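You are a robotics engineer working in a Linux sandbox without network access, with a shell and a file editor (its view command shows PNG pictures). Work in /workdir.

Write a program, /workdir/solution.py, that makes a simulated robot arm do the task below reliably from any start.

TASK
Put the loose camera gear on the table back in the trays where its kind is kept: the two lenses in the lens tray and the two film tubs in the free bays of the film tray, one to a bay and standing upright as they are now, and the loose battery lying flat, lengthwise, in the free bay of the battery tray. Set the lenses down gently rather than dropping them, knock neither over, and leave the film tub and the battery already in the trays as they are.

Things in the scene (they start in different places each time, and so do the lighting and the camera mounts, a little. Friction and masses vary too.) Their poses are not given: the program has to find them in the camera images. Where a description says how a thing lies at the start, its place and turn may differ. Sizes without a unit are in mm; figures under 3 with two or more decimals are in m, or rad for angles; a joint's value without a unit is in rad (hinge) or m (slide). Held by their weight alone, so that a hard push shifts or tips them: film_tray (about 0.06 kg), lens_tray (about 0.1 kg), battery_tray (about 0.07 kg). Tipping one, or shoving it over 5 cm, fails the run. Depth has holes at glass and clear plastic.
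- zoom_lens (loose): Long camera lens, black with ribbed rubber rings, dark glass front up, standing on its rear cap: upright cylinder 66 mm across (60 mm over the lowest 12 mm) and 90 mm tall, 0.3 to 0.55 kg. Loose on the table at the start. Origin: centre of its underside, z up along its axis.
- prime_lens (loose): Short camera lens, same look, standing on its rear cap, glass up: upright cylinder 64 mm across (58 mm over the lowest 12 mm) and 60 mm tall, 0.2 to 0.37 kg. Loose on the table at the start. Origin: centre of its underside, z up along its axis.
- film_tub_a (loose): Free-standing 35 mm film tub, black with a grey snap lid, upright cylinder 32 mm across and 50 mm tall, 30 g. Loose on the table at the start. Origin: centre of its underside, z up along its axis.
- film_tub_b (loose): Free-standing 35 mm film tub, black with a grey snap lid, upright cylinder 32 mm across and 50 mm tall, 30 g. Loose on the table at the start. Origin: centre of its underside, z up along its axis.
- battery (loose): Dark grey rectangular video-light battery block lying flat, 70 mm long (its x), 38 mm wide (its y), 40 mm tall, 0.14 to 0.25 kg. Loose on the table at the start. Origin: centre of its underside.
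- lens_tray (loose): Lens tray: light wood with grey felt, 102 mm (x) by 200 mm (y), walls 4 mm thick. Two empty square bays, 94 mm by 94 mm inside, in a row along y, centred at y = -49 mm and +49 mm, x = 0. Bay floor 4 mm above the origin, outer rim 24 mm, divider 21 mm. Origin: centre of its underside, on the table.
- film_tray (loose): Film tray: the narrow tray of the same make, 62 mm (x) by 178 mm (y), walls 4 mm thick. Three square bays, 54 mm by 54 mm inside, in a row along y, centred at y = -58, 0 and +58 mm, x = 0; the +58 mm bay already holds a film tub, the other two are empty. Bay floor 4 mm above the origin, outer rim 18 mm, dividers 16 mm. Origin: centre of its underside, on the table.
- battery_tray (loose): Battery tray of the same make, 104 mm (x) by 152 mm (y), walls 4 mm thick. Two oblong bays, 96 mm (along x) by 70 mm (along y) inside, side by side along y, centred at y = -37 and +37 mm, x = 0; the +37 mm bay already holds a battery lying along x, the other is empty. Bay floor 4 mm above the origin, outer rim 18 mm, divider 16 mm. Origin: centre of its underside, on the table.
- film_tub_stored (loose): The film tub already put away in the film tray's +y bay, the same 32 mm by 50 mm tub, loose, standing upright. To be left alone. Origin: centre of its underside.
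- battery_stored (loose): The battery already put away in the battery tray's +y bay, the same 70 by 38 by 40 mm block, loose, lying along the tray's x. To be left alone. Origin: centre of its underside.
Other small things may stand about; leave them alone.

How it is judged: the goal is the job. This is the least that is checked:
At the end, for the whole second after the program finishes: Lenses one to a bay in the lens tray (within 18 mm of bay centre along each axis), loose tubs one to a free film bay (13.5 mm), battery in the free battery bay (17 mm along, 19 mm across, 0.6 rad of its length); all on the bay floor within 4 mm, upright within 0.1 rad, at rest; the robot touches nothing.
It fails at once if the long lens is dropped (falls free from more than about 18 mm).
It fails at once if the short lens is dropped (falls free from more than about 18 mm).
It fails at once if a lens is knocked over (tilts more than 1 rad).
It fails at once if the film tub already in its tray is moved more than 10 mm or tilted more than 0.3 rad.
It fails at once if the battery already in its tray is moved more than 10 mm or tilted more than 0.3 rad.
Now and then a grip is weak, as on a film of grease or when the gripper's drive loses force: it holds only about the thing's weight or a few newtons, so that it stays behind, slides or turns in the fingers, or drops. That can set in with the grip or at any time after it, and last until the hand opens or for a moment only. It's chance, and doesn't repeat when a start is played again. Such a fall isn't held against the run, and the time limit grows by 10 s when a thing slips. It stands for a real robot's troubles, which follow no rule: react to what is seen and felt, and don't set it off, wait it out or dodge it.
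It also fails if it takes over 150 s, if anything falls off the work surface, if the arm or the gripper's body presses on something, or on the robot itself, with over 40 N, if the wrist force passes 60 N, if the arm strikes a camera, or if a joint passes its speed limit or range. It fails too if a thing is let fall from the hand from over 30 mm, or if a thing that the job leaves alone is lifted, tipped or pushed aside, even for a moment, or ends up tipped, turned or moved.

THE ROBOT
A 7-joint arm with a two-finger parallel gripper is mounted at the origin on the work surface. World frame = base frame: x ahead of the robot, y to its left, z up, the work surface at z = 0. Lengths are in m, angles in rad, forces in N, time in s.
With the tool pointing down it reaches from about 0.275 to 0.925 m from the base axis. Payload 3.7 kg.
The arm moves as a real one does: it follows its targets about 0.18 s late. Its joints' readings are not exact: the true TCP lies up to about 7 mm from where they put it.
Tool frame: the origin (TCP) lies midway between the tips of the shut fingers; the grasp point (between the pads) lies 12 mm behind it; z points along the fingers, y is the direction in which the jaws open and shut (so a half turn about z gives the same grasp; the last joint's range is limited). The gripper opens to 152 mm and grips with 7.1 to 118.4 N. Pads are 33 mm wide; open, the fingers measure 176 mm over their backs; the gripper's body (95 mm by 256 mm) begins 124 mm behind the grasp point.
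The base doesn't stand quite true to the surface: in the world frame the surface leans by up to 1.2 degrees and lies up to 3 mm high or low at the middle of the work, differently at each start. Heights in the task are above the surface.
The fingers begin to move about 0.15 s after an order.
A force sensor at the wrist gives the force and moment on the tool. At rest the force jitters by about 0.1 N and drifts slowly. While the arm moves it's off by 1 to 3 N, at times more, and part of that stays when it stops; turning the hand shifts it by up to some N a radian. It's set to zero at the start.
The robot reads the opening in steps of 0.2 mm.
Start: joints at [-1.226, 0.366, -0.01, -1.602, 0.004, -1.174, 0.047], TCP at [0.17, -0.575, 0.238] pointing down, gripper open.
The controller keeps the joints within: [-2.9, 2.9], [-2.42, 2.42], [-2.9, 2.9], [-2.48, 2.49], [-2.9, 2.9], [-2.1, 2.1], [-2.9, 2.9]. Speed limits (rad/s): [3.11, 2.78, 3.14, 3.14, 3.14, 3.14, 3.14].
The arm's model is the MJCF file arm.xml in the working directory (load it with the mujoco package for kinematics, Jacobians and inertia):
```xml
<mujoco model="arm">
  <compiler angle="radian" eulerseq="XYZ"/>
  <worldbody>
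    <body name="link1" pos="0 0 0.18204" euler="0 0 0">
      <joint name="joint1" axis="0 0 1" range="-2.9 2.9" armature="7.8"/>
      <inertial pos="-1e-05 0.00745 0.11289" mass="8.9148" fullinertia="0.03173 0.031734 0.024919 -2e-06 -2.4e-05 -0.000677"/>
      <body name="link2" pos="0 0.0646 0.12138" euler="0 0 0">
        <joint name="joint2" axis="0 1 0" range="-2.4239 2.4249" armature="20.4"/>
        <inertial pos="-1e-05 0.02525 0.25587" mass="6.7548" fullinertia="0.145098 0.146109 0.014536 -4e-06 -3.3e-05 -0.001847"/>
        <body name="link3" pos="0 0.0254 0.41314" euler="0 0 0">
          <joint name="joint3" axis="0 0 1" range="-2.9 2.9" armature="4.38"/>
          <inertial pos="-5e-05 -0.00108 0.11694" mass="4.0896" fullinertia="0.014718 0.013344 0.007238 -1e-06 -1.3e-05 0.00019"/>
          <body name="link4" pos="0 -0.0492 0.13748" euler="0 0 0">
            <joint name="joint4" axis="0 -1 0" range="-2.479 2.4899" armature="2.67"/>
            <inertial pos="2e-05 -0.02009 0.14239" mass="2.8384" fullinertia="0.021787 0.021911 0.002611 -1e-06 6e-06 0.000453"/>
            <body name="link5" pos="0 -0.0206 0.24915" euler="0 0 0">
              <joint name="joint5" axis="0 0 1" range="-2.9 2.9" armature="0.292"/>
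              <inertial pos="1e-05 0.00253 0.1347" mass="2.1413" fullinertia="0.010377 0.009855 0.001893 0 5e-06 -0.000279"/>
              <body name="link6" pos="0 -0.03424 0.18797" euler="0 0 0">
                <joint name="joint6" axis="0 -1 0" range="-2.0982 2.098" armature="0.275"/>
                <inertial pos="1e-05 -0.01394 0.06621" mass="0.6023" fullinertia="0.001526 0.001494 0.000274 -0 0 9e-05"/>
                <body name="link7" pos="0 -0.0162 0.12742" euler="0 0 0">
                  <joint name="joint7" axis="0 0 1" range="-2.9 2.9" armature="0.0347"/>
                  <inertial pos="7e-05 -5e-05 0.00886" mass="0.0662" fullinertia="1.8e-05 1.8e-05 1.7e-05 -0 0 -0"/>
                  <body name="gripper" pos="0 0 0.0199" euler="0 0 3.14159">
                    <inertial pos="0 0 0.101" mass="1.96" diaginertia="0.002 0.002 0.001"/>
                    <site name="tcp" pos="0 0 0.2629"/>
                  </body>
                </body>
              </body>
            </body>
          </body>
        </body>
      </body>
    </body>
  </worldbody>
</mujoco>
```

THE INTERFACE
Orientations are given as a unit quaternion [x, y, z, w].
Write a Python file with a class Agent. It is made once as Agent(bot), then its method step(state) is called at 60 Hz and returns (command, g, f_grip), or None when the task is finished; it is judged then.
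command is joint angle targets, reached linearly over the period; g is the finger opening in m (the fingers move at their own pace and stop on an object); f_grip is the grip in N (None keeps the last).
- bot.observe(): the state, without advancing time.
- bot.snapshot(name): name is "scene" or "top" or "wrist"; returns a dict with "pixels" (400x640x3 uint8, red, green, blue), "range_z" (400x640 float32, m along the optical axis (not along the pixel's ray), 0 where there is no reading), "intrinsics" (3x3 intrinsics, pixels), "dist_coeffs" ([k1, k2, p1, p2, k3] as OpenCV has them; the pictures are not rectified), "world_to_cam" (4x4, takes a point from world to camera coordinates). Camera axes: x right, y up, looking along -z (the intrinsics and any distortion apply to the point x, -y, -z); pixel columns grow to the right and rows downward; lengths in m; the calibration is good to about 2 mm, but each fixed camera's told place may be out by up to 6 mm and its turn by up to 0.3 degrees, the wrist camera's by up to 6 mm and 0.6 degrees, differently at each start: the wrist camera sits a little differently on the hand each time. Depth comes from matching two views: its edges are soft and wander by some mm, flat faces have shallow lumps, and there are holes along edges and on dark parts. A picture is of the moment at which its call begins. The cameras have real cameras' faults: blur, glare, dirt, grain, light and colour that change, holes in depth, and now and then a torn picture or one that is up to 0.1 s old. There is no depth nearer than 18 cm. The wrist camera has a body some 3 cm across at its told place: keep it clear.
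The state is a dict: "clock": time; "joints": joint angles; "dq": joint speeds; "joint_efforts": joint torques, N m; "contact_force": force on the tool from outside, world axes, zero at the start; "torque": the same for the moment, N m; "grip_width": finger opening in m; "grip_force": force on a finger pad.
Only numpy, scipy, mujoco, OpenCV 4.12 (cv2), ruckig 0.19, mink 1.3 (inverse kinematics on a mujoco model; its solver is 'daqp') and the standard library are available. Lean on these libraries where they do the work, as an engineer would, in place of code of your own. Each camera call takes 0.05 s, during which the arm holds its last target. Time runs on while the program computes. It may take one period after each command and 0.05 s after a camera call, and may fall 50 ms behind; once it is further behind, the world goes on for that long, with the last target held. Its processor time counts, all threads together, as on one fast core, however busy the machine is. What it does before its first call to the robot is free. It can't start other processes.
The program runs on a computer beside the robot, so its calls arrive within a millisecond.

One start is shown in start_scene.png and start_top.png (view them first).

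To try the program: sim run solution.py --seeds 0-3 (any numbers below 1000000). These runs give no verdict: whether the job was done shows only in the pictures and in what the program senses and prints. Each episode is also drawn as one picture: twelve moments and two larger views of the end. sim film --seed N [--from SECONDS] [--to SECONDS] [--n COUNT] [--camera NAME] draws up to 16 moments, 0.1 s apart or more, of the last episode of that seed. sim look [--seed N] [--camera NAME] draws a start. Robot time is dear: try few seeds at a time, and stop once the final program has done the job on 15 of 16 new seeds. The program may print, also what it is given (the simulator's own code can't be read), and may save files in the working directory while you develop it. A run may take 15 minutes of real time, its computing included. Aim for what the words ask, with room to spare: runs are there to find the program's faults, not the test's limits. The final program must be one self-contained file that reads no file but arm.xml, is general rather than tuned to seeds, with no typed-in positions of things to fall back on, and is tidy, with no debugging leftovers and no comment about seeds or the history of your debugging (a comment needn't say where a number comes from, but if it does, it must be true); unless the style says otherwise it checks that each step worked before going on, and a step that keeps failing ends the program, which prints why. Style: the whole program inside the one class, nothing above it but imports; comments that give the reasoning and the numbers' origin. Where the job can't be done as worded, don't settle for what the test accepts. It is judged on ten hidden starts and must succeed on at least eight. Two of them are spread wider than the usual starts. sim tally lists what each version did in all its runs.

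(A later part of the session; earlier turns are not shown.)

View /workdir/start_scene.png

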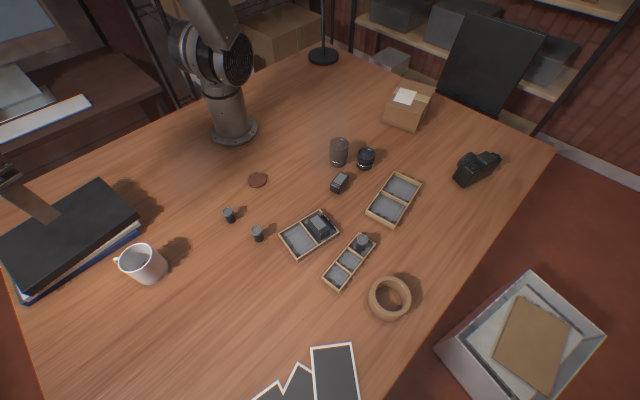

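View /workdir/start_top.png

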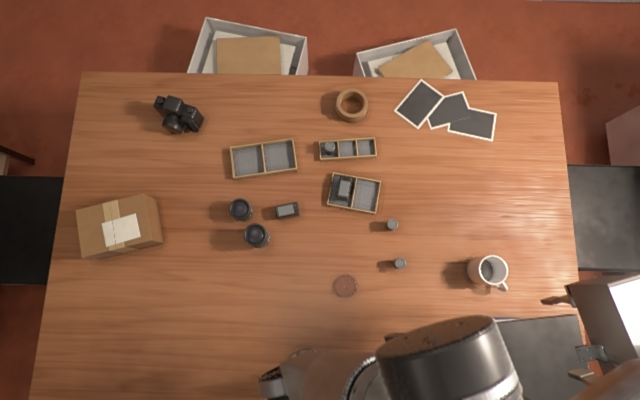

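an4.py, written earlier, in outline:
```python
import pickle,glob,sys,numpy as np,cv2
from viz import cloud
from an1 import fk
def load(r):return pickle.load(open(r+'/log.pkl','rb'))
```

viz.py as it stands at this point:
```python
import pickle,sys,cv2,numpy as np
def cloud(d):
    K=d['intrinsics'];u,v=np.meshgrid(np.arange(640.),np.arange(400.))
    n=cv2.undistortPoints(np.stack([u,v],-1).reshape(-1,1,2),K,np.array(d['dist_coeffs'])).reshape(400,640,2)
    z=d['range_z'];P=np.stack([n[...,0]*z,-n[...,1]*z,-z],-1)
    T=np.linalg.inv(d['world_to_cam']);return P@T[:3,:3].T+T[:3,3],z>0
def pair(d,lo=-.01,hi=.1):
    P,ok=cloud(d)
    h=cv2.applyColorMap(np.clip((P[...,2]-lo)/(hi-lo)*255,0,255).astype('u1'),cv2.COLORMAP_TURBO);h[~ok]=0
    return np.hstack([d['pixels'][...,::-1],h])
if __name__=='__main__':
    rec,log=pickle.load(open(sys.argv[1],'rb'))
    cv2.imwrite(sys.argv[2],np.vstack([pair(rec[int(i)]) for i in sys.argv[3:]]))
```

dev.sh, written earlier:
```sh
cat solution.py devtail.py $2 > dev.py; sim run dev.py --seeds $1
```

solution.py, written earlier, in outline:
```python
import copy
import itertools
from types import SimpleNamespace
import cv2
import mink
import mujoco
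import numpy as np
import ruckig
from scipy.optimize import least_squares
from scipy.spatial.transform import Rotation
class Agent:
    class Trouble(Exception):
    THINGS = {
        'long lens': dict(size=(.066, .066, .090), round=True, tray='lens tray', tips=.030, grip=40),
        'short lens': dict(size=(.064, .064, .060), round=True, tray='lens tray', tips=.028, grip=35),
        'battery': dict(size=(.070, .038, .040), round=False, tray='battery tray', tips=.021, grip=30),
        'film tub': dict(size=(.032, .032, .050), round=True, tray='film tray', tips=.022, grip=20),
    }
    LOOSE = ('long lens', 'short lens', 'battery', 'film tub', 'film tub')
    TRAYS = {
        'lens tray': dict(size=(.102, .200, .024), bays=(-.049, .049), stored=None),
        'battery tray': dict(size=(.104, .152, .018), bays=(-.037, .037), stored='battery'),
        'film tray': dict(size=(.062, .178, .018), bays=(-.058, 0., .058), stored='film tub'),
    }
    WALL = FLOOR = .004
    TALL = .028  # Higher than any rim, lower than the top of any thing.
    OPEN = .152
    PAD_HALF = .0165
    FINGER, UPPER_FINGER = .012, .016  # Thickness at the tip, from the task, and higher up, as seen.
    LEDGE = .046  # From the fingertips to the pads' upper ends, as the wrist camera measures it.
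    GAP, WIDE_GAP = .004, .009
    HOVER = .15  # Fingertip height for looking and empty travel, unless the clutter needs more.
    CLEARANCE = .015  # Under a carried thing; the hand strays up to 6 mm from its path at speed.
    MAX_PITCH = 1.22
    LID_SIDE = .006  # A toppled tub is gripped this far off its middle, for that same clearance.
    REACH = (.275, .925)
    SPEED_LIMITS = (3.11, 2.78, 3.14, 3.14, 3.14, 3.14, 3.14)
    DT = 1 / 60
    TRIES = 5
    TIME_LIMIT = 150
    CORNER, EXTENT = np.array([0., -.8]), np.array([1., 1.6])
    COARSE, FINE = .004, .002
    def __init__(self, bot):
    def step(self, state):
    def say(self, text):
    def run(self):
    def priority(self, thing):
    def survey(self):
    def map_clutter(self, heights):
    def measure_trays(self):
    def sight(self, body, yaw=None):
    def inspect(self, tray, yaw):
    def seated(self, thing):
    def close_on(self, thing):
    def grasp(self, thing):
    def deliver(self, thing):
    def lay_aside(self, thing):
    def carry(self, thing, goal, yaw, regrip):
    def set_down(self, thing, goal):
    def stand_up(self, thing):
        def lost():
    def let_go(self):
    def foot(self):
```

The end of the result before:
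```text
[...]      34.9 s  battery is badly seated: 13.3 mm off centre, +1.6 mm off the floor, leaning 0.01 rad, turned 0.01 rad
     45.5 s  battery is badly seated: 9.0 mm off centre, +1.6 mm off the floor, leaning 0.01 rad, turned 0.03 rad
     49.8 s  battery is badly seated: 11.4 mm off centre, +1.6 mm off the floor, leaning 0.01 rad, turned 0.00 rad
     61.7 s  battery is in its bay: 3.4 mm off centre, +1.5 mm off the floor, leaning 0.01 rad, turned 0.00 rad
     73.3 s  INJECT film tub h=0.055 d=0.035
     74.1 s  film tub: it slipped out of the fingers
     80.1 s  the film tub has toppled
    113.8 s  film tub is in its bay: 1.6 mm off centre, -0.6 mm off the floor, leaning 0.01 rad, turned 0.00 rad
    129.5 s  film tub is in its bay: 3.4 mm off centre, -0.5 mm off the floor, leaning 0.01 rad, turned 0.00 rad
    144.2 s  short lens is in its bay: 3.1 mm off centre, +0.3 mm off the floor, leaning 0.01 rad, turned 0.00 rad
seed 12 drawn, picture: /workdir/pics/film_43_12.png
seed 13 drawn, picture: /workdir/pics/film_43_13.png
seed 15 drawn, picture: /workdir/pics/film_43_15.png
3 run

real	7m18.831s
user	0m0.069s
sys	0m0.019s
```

```bash
cd /workdir; sim film --seed 13 --from 30 --to 46 --n 16 --camera wrist; sim film --seed 15 --from 21 --to 46 --n 16 --camera wrist; sim film --seed 13 --from 83 --to 98 --n 16 --camera wrist; python - <<'E'
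from an4 import *
plot(['data/r24401506'],0,16,out='a.png');plot(['data/r24401506'],115,134,out='b.png');plot(['data/r24401506'],52,72,out='c.png')
cv2.imwrite('a.png',np.vstack([cv2.imread(x) for x in ('a.png','b.png','c.png')]))
L=load('data/r24401506');t=np.array([s['clock'] for s,_,_ in L['log']]);d=np.diff(t);print([(round(a,1),round(b,2)) for a,b in zip(t[:-1].tolist(),d.tolist()) if b>.16])
E
```

View /workdir/pics/part_5_13.png

View /workdir/pics/part_6_15.png

View /workdir/pics/part_7_13.png

View /workdir/a.png

```text
picture: /workdir/pics/part_5_13.png
picture: /workdir/pics/part_6_15.png
picture: /workdir/pics/part_7_13.png
[(0.0, 2.24), (4.8, 0.17), (5.7, 1.46), (8.6, 0.74), (10.8, 0.73), (13.3, 0.27), (16.6, 0.17), (23.2, 0.17), (25.7, 2.01), (28.5, 0.33), (32.5, 0.17), (42.1, 2.32), (46.2, 0.22), (49.4, 0.17), (52.5, 0.17), (54.5, 0.68), (56.0, 0.38), (59.1, 0.4), (75.7, 0.38), (79.1, 0.17), (89.8, 0.74), (92.0, 0.22), (95.2, 0.17), (96.2, 0.22), (96.4, 0.27), (100.2, 0.38), (103.6, 0.17), (115.5, 0.78), (119.0, 0.22), (122.1, 0.17), (132.9, 0.73), (134.9, 0.22), (138.1, 0.17)]
```

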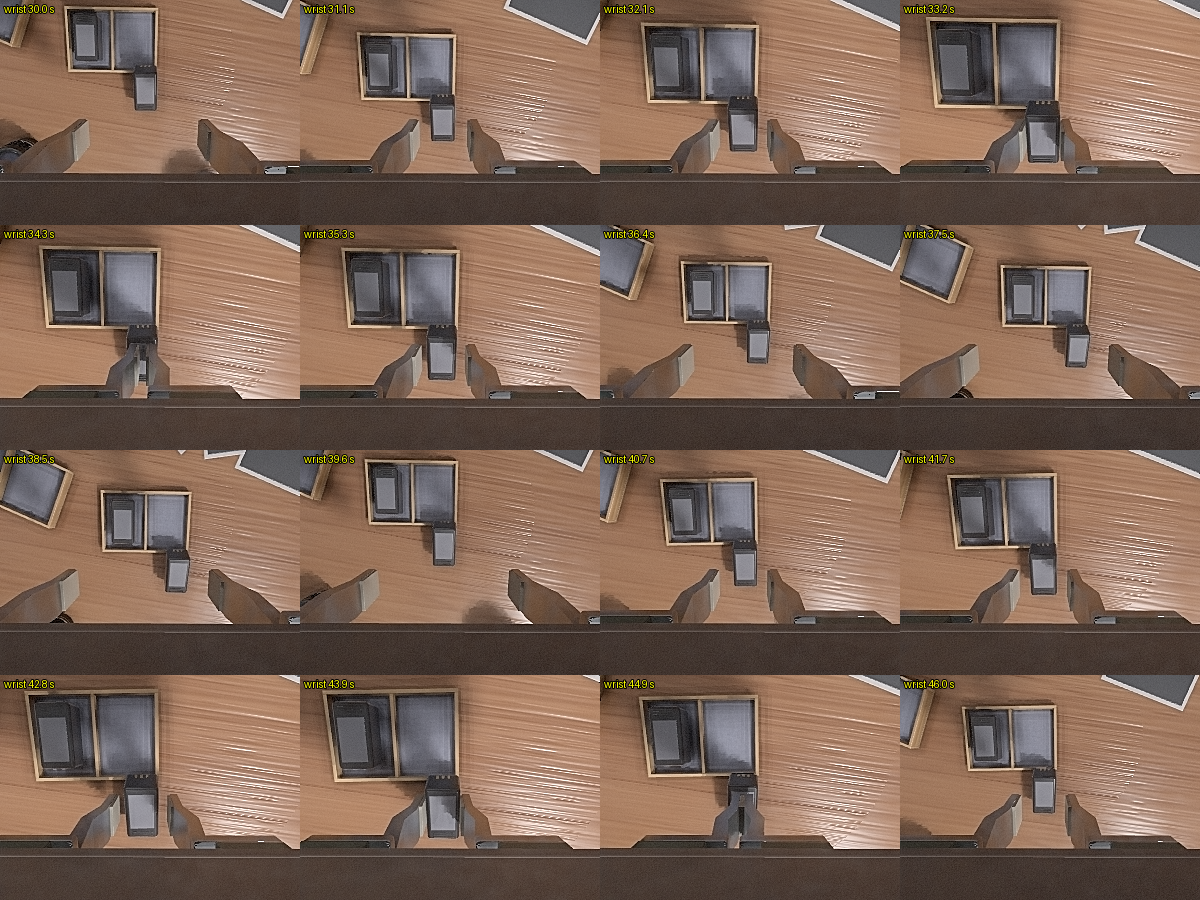

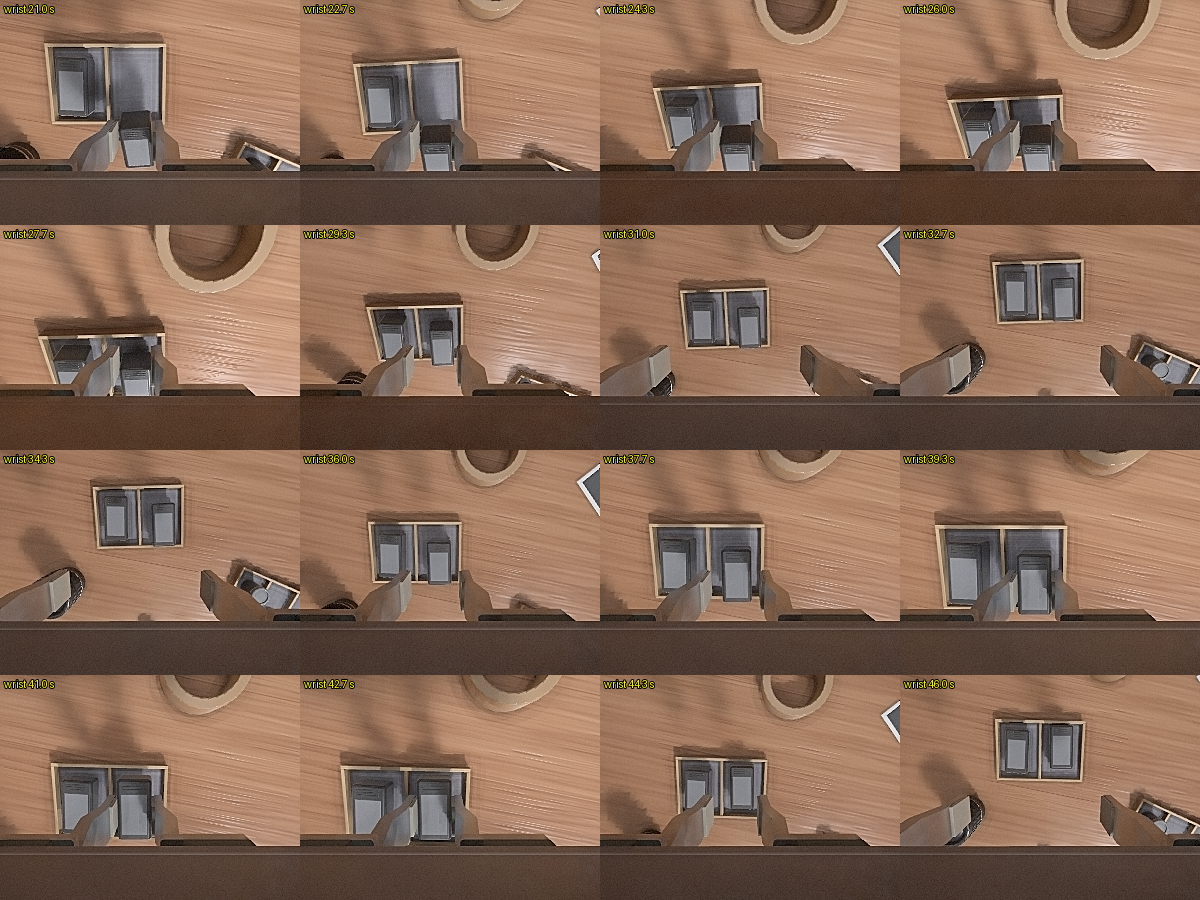

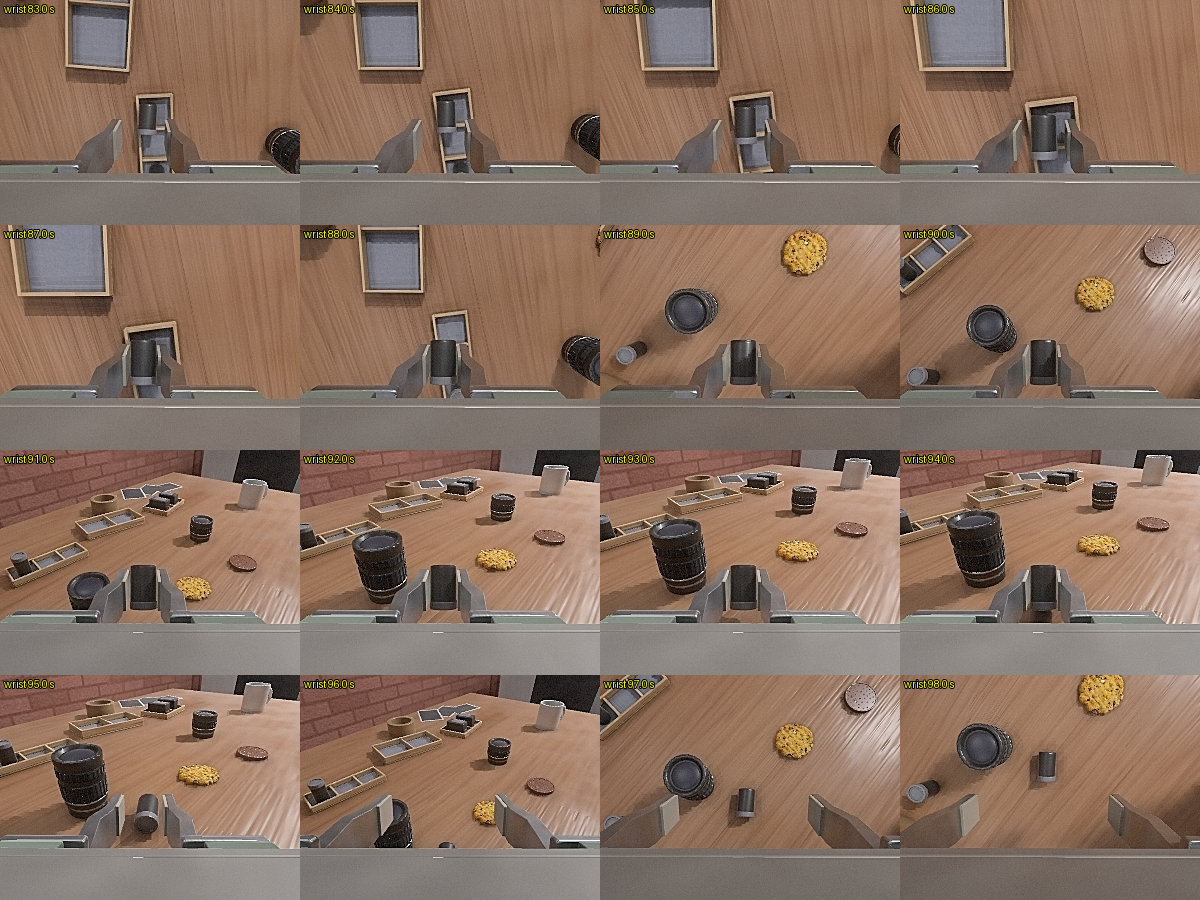

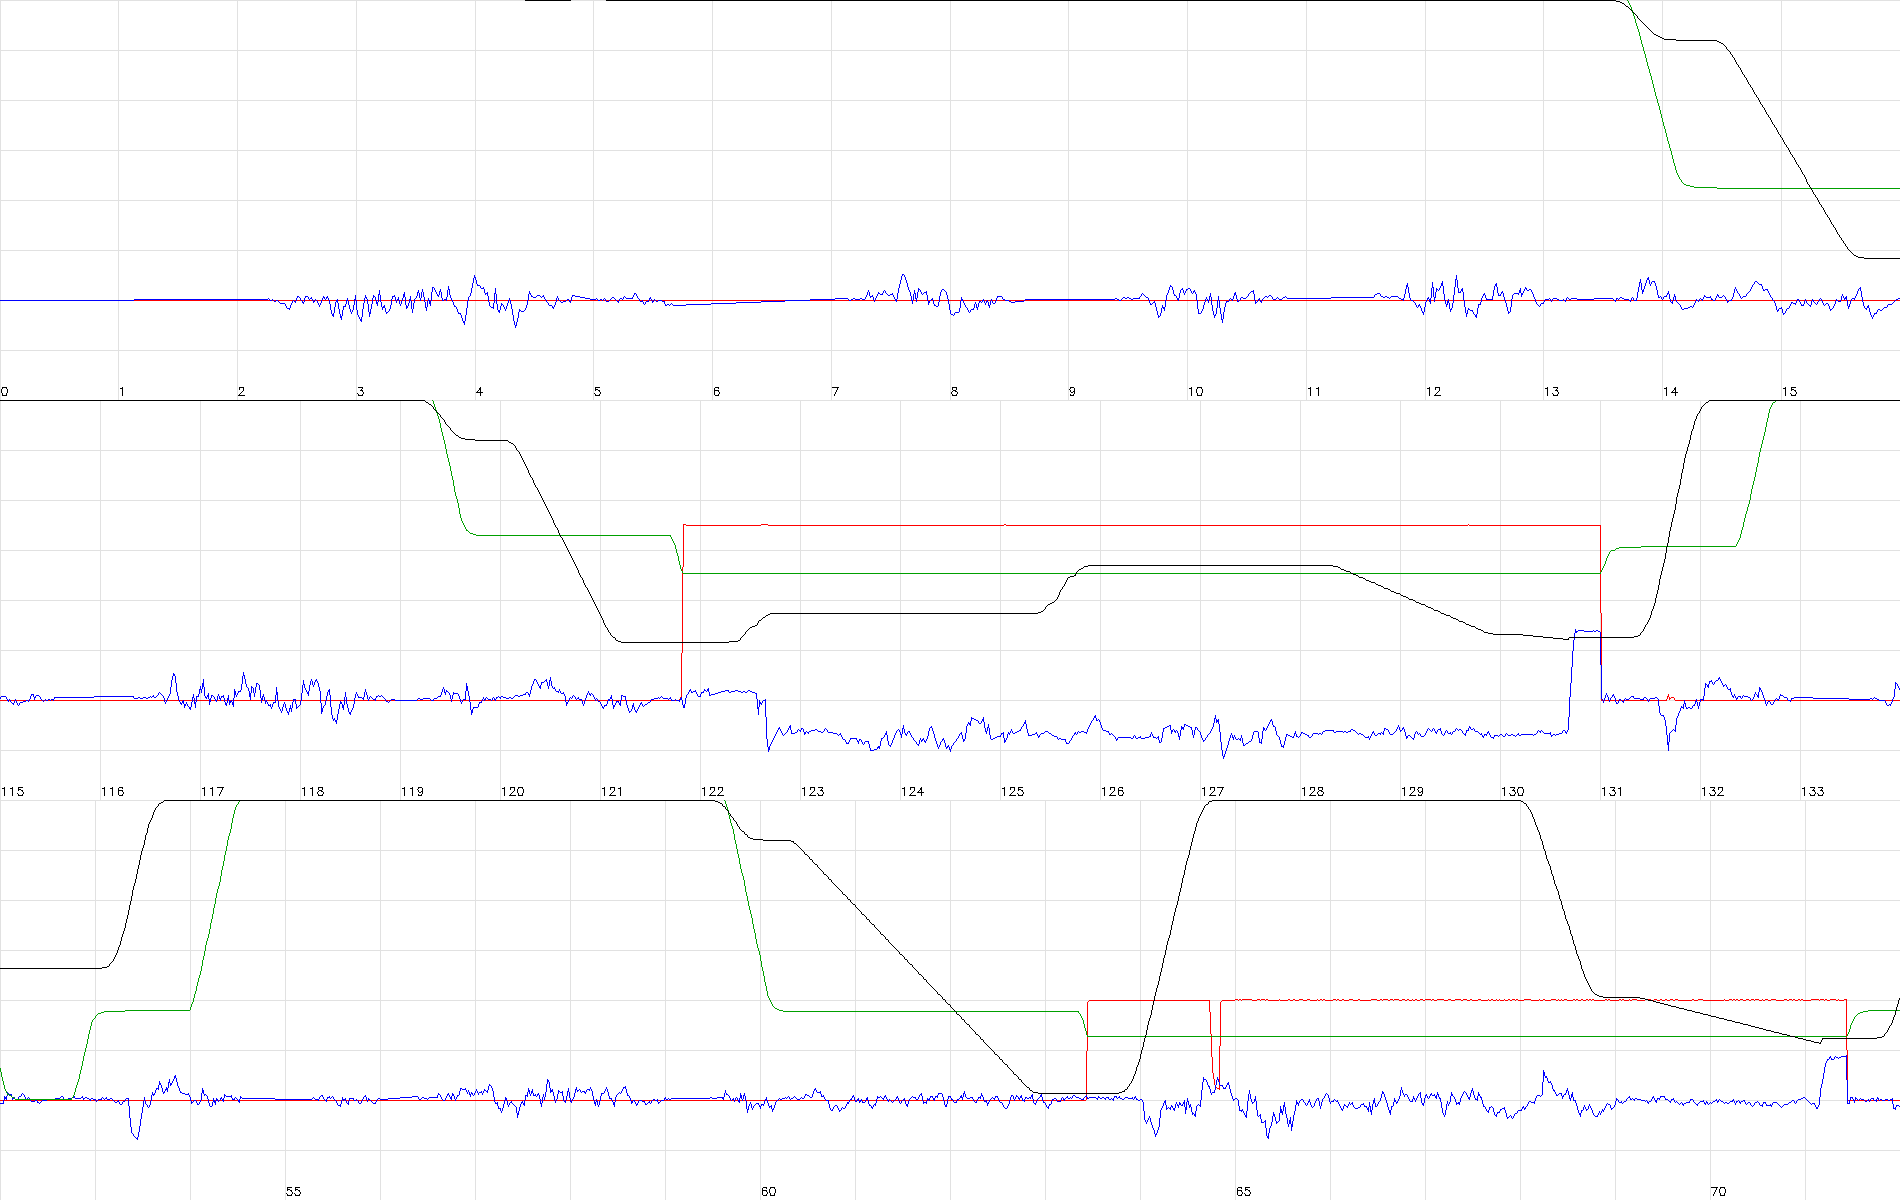

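```bash
cd /workdir; cat > an5.py <<'E'
from an4 import *
for r in sys.argv[1:]:
    L=load(r);t=np.array([s['clock'] for s,_,_ in L['log']]);P=np.array([p for _,p,_ in L['log']]);Ti=np.linalg.inv(L['table'])
    M=np.array([(Ti@fk(s['joints']))[:3,3] for s,_,_ in L['log']]);G=np.array([s['grip_force'] for s,_,_ in L['log']])
    d=np.diff(P[:,:3],axis=0);vert=(np.linalg.norm(d[:,:2],axis=1)<1e-6)&(abs(d[:,2])>1e-5)
    e=np.flatnonzero(np.diff(np.r_[0,vert,0]));
    for a,b in zip(e[::2],e[1::2]):
        if b-a>10 and t[a]>8:
            k=slice(a,b+12);dev=np.linalg.norm(M[k,:2]-P[a,:2],axis=1);low=M[k,2]<.095
            print(f'{t[a]:.1f} dz {1e3*(P[b,2]-P[a,2]):.0f} v {abs(d[a:b,2]).max()*60:.2f} r {np.hypot(*P[a,:2]):.2f} dev {dev[low].max(initial=0)*1e3:.1f} first {dev[0]*1e3:.1f} last {dev[-1]*1e3:.1f}', 'gripF %.1f'%G[k].max() if G[k].max()<15 and G[k].max()>0 else '')
    hor=(np.linalg.norm(d[:,:2],axis=1)>1e-5)&(abs(d[:,2])<1e-7)&(P[1:,2]<.09);e=np.flatnonzero(np.diff(np.r_[0,hor,0]))
    for a,b in zip(e[::2],e[1::2]):
        if b-a>10:
            k=slice(a,b+12);u=P[b,:2]-P[a,:2];n=np.array([-u[1],u[0]])/np.linalg.norm(u);print(f'  H {t[a]:.1f} len {np.linalg.norm(u):.2f} z {(M[k,2]-P[a,2]).min()*1e3:.1f} side {abs((M[k,:2]-P[a,:2])@n).max()*1e3:.1f}')
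E
python an5.py data/r24401506
cat > inj2.py <<'E'

_Inj = Agent
class Agent(_Inj):
    def stand_up(s,thing):
        s.say(f'heading {thing.heading:.2f} lean {thing.lean:.2f}'); raise SystemError
        yield
E
cat inj.py inj2.py > inj3.py; sh dev.sh 13,15 inj3.py | grep -v '^      \+\(File\|yield\|next\|r=\|~\|try\)'
```

```text
14.4 dz -109 v 0.10 r 0.50 dev 1.4 first 1.0 last 0.7 
16.6 dz 15 v 0.07 r 0.50 dev 6.7 first 0.3 last 2.8 
19.5 dz 18 v 0.08 r 0.36 dev 5.0 first 3.5 last 0.7 
23.8 dz 96 v 0.24 r 0.72 dev 3.7 first 1.2 last 0.4 
29.7 dz -94 v 0.05 r 0.69 dev 1.0 first 0.4 last 1.0 
32.5 dz 36 v 0.13 r 0.69 dev 7.7 first 0.4 last 0.5 
36.0 dz -43 v 0.02 r 0.72 dev 2.0 first 0.4 last 0.2 
38.2 dz -0 v 0.08 r 0.72 dev 0.3 first 0.2 last 0.3 
39.2 dz 121 v 0.25 r 0.72 dev 8.4 first 0.3 last 1.7 
47.2 dz -111 v 0.10 r 0.56 dev 1.5 first 1.0 last 0.5 
49.4 dz 47 v 0.15 r 0.56 dev 7.7 first 0.3 last 0.6 
53.0 dz 84 v 0.22 r 0.64 dev 3.5 first 0.3 last 0.4 
60.3 dz -127 v 0.05 r 0.58 dev 0.6 first 0.4 last 0.6 
63.8 dz 147 v 0.20 r 0.58 dev 8.6 first 0.8 last 2.6 
68.0 dz -99 v 0.15 r 0.42 dev 0.7 first 1.8 last 0.3 
69.2 dz -21 v 0.16 r 0.42 dev 0.5 first 0.2 last 0.3 
71.7 dz 119 v 0.25 r 0.42 dev 3.8 first 0.3 last 2.2 
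76.9 dz -110 v 0.10 r 0.42 dev 1.0 first 0.9 last 0.7 
79.1 dz 15 v 0.07 r 0.42 dev 6.9 first 0.4 last 2.2 
82.0 dz 32 v 0.12 r 0.60 dev 3.9 first 3.9 last 0.4 
84.4 dz -43 v 0.02 r 0.69 dev 3.5 first 0.5 last 0.7 
86.6 dz -2 v 0.07 r 0.69 dev 0.8 first 0.7 last 0.8 
87.9 dz 128 v 0.25 r 0.69 dev 8.1 first 0.7 last 1.2 gripF 0.2
93.0 dz -113 v 0.10 r 0.54 dev 0.7 first 0.3 last 0.6 
95.2 dz 14 v 0.07 r 0.54 dev 5.9 first 0.4 last 2.8 gripF 1.4
96.7 dz -5 v 0.01 r 0.54 dev 2.6 first 0.5 last 2.2 gripF 1.0
98.5 dz 124 v 0.25 r 0.54 dev 8.7 first 0.3 last 2.5 gripF 0.2
101.5 dz -113 v 0.10 r 0.54 dev 0.9 first 0.3 last 0.8 
103.6 dz 15 v 0.07 r 0.54 dev 5.9 first 0.2 last 2.8 
105.8 dz 32 v 0.11 r 0.61 dev 3.2 first 3.2 last 0.3 
108.0 dz -40 v 0.02 r 0.65 dev 3.5 first 0.4 last 0.7 
110.1 dz -1 v 0.07 r 0.65 dev 0.8 first 0.7 last 0.7 
111.2 dz 128 v 0.25 r 0.65 dev 8.2 first 0.6 last 2.2 gripF 0.1
120.0 dz -101 v 0.10 r 0.51 dev 0.7 first 0.3 last 0.6 
122.1 dz 14 v 0.07 r 0.51 dev 6.8 first 0.5 last 2.9 
125.3 dz 24 v 0.09 r 0.39 dev 5.4 first 3.2 last 0.4 
128.2 dz -34 v 0.02 r 0.62 dev 3.9 first 0.6 last 0.3 
130.1 dz -2 v 0.07 r 0.62 dev 0.3 first 0.3 last 0.3 
131.3 dz 119 v 0.25 r 0.62 dev 7.7 first 0.3 last 1.5 gripF 1.0
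136.0 dz -100 v 0.10 r 0.52 dev 0.7 first 0.3 last 0.5 
138.1 dz 15 v 0.07 r 0.52 dev 7.2 first 0.5 last 2.9 
140.8 dz 24 v 0.09 r 0.52 dev 3.0 first 2.9 last 0.3 
143.7 dz -33 v 0.02 r 0.66 dev 3.7 first 0.6 last 0.5 
145.5 dz -3 v 0.07 r 0.66 dev 0.5 first 0.5 last 0.4 
147.0 dz 117 v 0.25 r 0.66 dev 7.6 first 0.4 last 1.7 gripF 0.9
  H 17.6 len 0.30 z -1.0 side 1.8
  H 20.4 len 0.38 z -0.3 side 3.2
  H 33.6 len 0.02 z -0.7 side 2.3
  H 34.7 len 0.00 z -5.9 side 5.3
  H 50.6 len 0.11 z -0.6 side 6.9
  H 80.1 len 0.28 z -0.8 side 3.2
  H 83.0 len 0.09 z -0.3 side 5.0
  H 104.6 len 0.08 z -1.0 side 2.9
  H 106.8 len 0.06 z -0.4 side 2.4
  H 123.1 len 0.30 z -1.0 side 2.7
  H 126.2 len 0.23 z -0.3 side 0.7
  H 139.1 len 0.21 z -1.0 side 4.1
  H 141.7 len 0.15 z -0.5 side 4.6
seed 13: ran (65.47 s, 9.5 s of it while the program computed)
  peaks (forces smoothed over 0.04 s; joint_speed as a share of its limit): {'wrist_N': 4.34, 'joint_speed': 0.45}
  printed:
     21.7 s  INJECT battery h=0.038 d=0.034
     22.5 s  battery: it slipped out of the fingers
     43.5 s  battery is in its bay: 2.1 mm off centre, +1.3 mm off the floor, leaning 0.01 rad, turned 0.03 rad
     56.0 s  INJECT film tub h=0.049 d=0.027
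     56.8 s  film tub: it slipped out of the fingers
     63.7 s  heading -0.69 lean 1.18
    Traceback (most recent call last):
    SystemError
    
    data/r24628716
seed 15: ran (126.92 s, 11.88 s of it while the program computed)
  peaks (forces smoothed over 0.04 s; joint_speed as a share of its limit): {'wrist_N': 10.11, 'joint_speed': 0.47}
  printed:
     22.1 s  INJECT battery h=0.034 d=0.035
     22.9 s  battery moved in the fingers: 18 mm down, -30 mm along, -0.31 rad
     32.4 s  battery is badly seated: 13.8 mm off centre, +1.6 mm off the floor, leaning 0.01 rad, turned 0.02 rad
     35.7 s  battery is badly seated: 14.4 mm off centre, +1.5 mm off the floor, leaning 0.01 rad, turned 0.02 rad
     46.2 s  battery is badly seated: 9.3 mm off centre, +1.5 mm off the floor, leaning 0.02 rad, turned 0.07 rad
     49.5 s  battery is in its bay: 7.8 mm off centre, +1.5 mm off the floor, leaning 0.01 rad, turned 0.07 rad
     57.3 s  INJECT film tub h=0.023 d=0.034
     58.2 s  film tub moved in the fingers: 18 mm down, 5 mm along, 0.00 rad
     58.2 s  film tub: the grip is weak; putting it down for a fresh one
     77.9 s  film tub is in its bay: 2.3 mm off centre, -0.6 mm off the floor, leaning 0.03 rad, turned 0.00 rad
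     93.2 s  film tub is in its bay: 2.0 mm off centre, -0.8 mm off the floor, leaning 0.01 rad, turned 0.00 rad
    107.8 s  short lens is in its bay: 1.4 mm off centre, +0.1 mm off the floor, leaning 0.00 rad, turned 0.00 rad
    124.6 s  long lens is in its bay: 0.8 mm off centre, +0.2 mm off the floor, leaning 0.00 rad, turned 0.00 rad
    124.6 s  everything is put away
    data/r24764626
seed 13 drawn, picture: /workdir/pics/film_45_13.png
seed 15 drawn, picture: /workdir/pics/film_45_15.png
2 run
```

```bash
cd /workdir; cat > an6.py <<'E'
from an4 import *
np.set_printoptions(precision=1,suppress=True,linewidth=200)
L=load('data/r24401506');Ti=np.linalg.inv(L['table'])
for t0,t1 in ((131.2,131.9),(122.1,123.1),(128.2,129.2)):
  q0=None
  for s,p,g in L['log'][::3]:
    if t0<s['clock']<t1:
        m=(Ti@fk(s['joints']))[:3,3]
        if q0 is None:q0=s['joints'];p0=p;u=p[:2]/np.linalg.norm(p[:2])
        print(round(s['clock'],2),'cmdz %.1f'%((p[2]-p0[2])*1e3),'z %.1f'%((m[2]-p0[2])*1e3),'rad %.1f'%((m[:2]-p[:2])@u*1e3),(s['joints']-q0)[[1,3,5]]*1e3)
  print()
E
python an6.py
cat > off7.py <<'E'
import pickle,sys,time,numpy as np,cv2
from solution import Agent
from viz import pair
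np.set_printoptions(precision=4,suppress=True,linewidth=200)
class Bot:
    def observe(s):return s.st
    def snapshot(s,n):return s.q.pop(0)
def setup(r):
    L=pickle.load(open(r+'/log.pkl','rb'));get=lambda i:pickle.load(open(f'{r}/{i}.pkl','rb'))
    b=Bot();b.st=get(0)[2];b.q=[get(i)[1] for i in range(8)];a=Agent(b);a.calibrate_wrist_camera();a.survey();a.table=L['table']
    def view(n):
        b.q=[get(i)[1] for i in range(n-3,n)];a.state=get(n-1)[2];a.joints=a.state['joints'];a.pose=a.pose_of(a.joints);return a.look()
    return a,L,get,view
if __name__=='__main__':
    a,L,get,view=setup('data/r24764626');I=[]
    tr=a.trays['battery tray'];th=a.things[2]
    for t,x,n in L['said'][2:6]:
        v=view(n);a.measure(tr,v,.07);th.xy=a.bay(tr,-.037);a.measure(th,v,.025);st=a.things[5];a.measure(st,v,.02);print(t,tr.xy,tr.yaw,th.xy,st.xy,a.pose)
        w=a.window(tr.xy,.12,.002);im=cv2.applyColorMap(np.clip(np.nan_to_num(v.heights[w],nan=-1)/.05*255+20,0,255).astype('u1'),cv2.COLORMAP_TURBO)
        for b in (tr,th):im[abs(a.distance(b,a.centres[.002][w]))<.0007]=255
        I.append(cv2.resize(im,(480,480),interpolation=0))
    cv2.imwrite('a.png',np.hstack(I))
    for s,p,g in L['log'][::15]:
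        if 39<s['clock']<44:print(round(s['clock'],1),p[:4],a.pose_of(s['joints'])[:3],g)
    for r in ('data/r24628716','data/r24401506'):
        a,L,get,view=setup(r);n=[n for t,x,n in L['said'] if 'heading' in x or 'toppled' in x][0];v=view(n)
        th=[t for t in a.things[3:5] if not a.measure(t,v,.02)];th=th[0];th.handled=True;th.xy=a.pose[:2]+a.turn(a.pose[3])@(.04,0);print(a.measure_toppled(th,v),th.xy,th.heading,th.lean)
        ax=np.array([np.sin(th.lean)*np.cos(th.heading),np.sin(th.lean)*np.sin(th.heading),np.cos(th.lean)]);d=v.points-(np.r_[th.xy,th.middle]-.006*ax);al=d@ax;k=(np.linalg.norm(np.cross(d,ax),axis=1)<.018)&(v.points[:,2]>.02)
        for z in np.arange(-.028,.028,.004):
            m=k&(al>z)&(al<z+.004)
            if m.any():print(round(z*1e3),m.sum(),np.percentile(v.grey[m],[10,25,50,75]))
        I.append(cv2.resize(get(n-1)[1]['pixels'][100:280,210:390,::-1],(480,480)))
    cv2.imwrite('a.png',np.vstack([np.hstack(I[:3]),np.hstack(I[3:])]))
E
python off7.py
```

View /workdir/a.png

```text
131.23 cmdz 0.0 z -0.4 rad 0.0 [0. 0. 0.]
131.28 cmdz 0.0 z -0.4 rad 0.0 [-0. -0. -0.]
131.33 cmdz 0.1 z -0.4 rad 0.0 [-0. -0.  0.]
131.38 cmdz 1.0 z -0.4 rad 0.0 [-0.  0.  0.]
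131.43 cmdz 3.4 z -0.4 rad 0.0 [-0. -0.  0.]
131.48 cmdz 8.0 z -0.4 rad 0.0 [-0.  0.  0.]
131.53 cmdz 15.0 z -0.4 rad 0.0 [-0.  0.  0.]
131.58 cmdz 24.5 z -0.4 rad -0.5 [-0.   0.  -1.2]
131.63 cmdz 35.7 z 0.6 rad -3.2 [-1.6 -0.  -8.9]
131.68 cmdz 47.9 z 4.1 rad -6.7 [ -7.    0.3 -21.5]
131.73 cmdz 60.4 z 11.3 rad -7.7 [-16.7   4.2 -37.4]
131.78 cmdz 72.9 z 21.4 rad -6.9 [-29.5  11.1 -55.6]
131.83 cmdz 85.0 z 32.9 rad -5.8 [-43.8  19.2 -75.7]
131.88 cmdz 95.9 z 44.9 rad -5.0 [-58.6  28.1 -97.6]

122.28 cmdz 0.0 z 0.2 rad 0.3 [0. 0. 0.]
122.38 cmdz 0.9 z 0.2 rad 0.3 [ 0.  0. -0.]
122.43 cmdz 3.1 z 0.2 rad 0.3 [ 0. -0. -0.]
122.48 cmdz 6.2 z 0.2 rad 0.3 [-0. -0. -0.]
122.58 cmdz 9.6 z 0.2 rad 0.3 [ 0.   0.1 -0.2]
122.63 cmdz 12.4 z 0.2 rad -0.7 [ 0.   0.1 -2.7]
122.68 cmdz 13.9 z 0.4 rad -2.9 [-0.6 -0.1 -8. ]
122.78 cmdz 14.3 z 3.9 rad -6.5 [ -7.2  -0.1 -21.5]
122.83 cmdz 14.3 z 6.2 rad -6.8 [-11.7   0.  -25.3]
122.88 cmdz 14.3 z 8.5 rad -5.9 [-15.6   1.4 -28.1]
122.93 cmdz 14.3 z 10.5 rad -4.3 [-18.5   3.2 -29.6]
122.98 cmdz 14.3 z 11.9 rad -2.9 [-20.4   4.9 -30.6]
123.03 cmdz 14.3 z 12.7 rad -2.0 [-21.5   6.1 -31.3]
123.08 cmdz 14.3 z 13.2 rad -1.5 [-22.    6.9 -31.9]

128.23 cmdz 0.0 z 0.6 rad -0.4 [0. 0. 0.]
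128.33 cmdz -0.1 z 0.6 rad -0.1 [ 0.3  0.8 -0.4]
128.38 cmdz -0.9 z 0.6 rad -0.0 [ 0.5  1.  -0.5]
128.43 cmdz -2.0 z 0.5 rad 0.0 [ 0.7  1.1 -0.5]
128.48 cmdz -3.1 z 0.2 rad -0.1 [ 1.1  1.1 -0.5]
128.53 cmdz -4.2 z -0.2 rad -0.3 [ 1.8  1.1 -0.5]
128.58 cmdz -5.3 z -0.9 rad -0.5 [ 2.9  1.1 -0.5]
128.63 cmdz -6.4 z -1.6 rad -0.8 [ 4.1  1.1 -0.5]
128.68 cmdz -7.5 z -2.6 rad -1.1 [ 5.6  1.1 -0.2]
128.73 cmdz -8.6 z -3.5 rad -0.3 [7.  1.1 2.5]
128.78 cmdz -9.7 z -4.4 rad 0.8 [8.5 1.1 6. ]
128.83 cmdz -10.8 z -5.3 rad 1.7 [9.9 1.1 9.1]
128.88 cmdz -11.9 z -6.2 rad 2.5 [11.4  1.1 11.9]
128.93 cmdz -13.0 z -7.0 rad 3.2 [12.7  1.1 14.5]
128.98 cmdz -14.1 z -7.9 rad 3.9 [14.1  0.9 17.3]
129.03 cmdz -15.2 z -9.2 rad 3.5 [15.4 -0.6 19.9]
129.08 cmdz -16.3 z -10.7 rad 2.6 [16.8 -2.5 22. ]
129.13 cmdz -17.4 z -12.2 rad 1.9 [18.2 -4.4 24.1]
129.18 cmdz -18.5 z -13.6 rad 1.3 [19.6 -5.9 26.4]

32.425 [ 0.661  -0.0077] 0.22689280275926282 [ 0.6564 -0.0501] [0.6524 0.0283] [ 0.5869 -0.0248  0.1493  0.1742  0.0015 -0.0001]
35.675 [ 0.661  -0.0081] 0.22689280275926282 [ 0.6558 -0.0501] [0.6523 0.027 ] [ 0.618  -0.0596  0.1505  0.2442 -0.0011  0.0009]
46.2417 [ 0.655 -0.009] 0.17453292519943292 [ 0.6707 -0.0443] [0.6479 0.0277] [ 0.5976 -0.0243  0.1497  0.2262  0.0012 -0.0003]
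49.5333 [ 0.655 -0.009] 0.17453292519943292 [ 0.6695 -0.0441] [0.6481 0.0264] [ 0.6319 -0.0543  0.1502  0.2442 -0.0006  0.001 ]
39.1 [ 0.6557 -0.0498  0.0252  0.2094] [ 0.6554 -0.0498  0.0267] 0.055999999999999994
39.4 [ 0.6557 -0.0498  0.0252  0.2094] [ 0.6558 -0.0497  0.0254] 0.0
39.6 [ 0.6557 -0.0498  0.0252  0.2094] [ 0.6558 -0.0496  0.0254] 0.0
40.0 [ 0.6557 -0.0498  0.0258  0.2094] [ 0.6558 -0.0496  0.0254] 0.0
40.4 [ 0.6557 -0.0498  0.0459  0.2094] [ 0.6539 -0.0495  0.0255] 0.0
40.7 [ 0.6557 -0.0498  0.0527  0.2094] [ 0.6546 -0.0485  0.0497] 0.0
41.0 [ 0.6573 -0.0493  0.0527  0.2115] [ 0.6553 -0.0485  0.052 ] 0.0
41.4 [ 0.6692 -0.0451  0.0527  0.2267] [ 0.6663 -0.0477  0.0585] 0.0
41.7 [ 0.6693 -0.0451  0.0527  0.2269] [ 0.6693 -0.0446  0.0534] 0.0
42.0 [ 0.6693 -0.0451  0.0489  0.2269] [ 0.6692 -0.0443  0.0524] 0.0
42.2 [ 0.6693 -0.0451  0.0434  0.2269] [ 0.6696 -0.0448  0.0485] 0.0
42.5 [ 0.6693 -0.0451  0.0379  0.2269] [ 0.6728 -0.0452  0.0439] 0.0
42.7 [ 0.6693 -0.0451  0.0324  0.2269] [ 0.6701 -0.0453  0.037 ] 0.0
43.0 [ 0.6693 -0.0451  0.0269  0.2269] [ 0.6694 -0.0456  0.0312] 0.0
43.2 [ 0.6693 -0.0451  0.0259  0.2269] [ 0.6692 -0.0455  0.0265] 0.0
43.5 [ 0.6693 -0.0451  0.0248  0.2269] [ 0.6694 -0.0456  0.026 ] 0.0
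43.8 [ 0.6693 -0.0451  0.0257  0.2269] [ 0.6694 -0.0456  0.0254] 0.05095
True [0.64   0.1274] -0.6923125589440269 1.1809525935168415
-28 28 [37.7  40.   56.   68.25]
-24 46 [31.5  37.   53.5  62.25]
-20 95 [43.4 52.5 61.  63. ]
-16 118 [42.7  52.25 61.   64.75]
-12 120 [41.  50.5 60.  64. ]
-8 124 [42.3  54.75 62.   66.  ]
-4 122 [43. 53. 63. 66.]
0 125 [43.4 51.  63.  66. ]
4 135 [44. 50. 62. 66.]
8 120 [42. 52. 63. 67.]
12 124 [40. 51. 61. 65.]
16 130 [ 66.9  82.  107.5 144. ]
20 160 [ 83.8  99.5 136.  159. ]
24 424 [ 89.3  97.  103.  125. ]
True [0.5545 0.1858] -1.6213121122101106 1.5581953021496895
-28 19 [20.2 26.  33.  46.5]
-24 88 [17. 27. 35. 43.]
-20 112 [20.1 30.  39.5 45. ]
-16 110 [23.8 31.  38.5 44. ]
-12 118 [24. 33. 40. 45.]
-8 126 [26.   34.25 43.   47.  ]
-4 127 [25.6 34.  45.  48. ]
0 120 [25.8  33.75 44.   50.  ]
4 122 [28.1  38.   47.   51.75]
8 128 [28.   39.   50.   53.25]
12 110 [26.  37.  48.5 54. ]
16 130 [ 49.9  67.   97.  121. ]
20 144 [ 64.3   94.25 117.5  122.  ]
24 49 [ 78.8  99.  117.  125. ]
```

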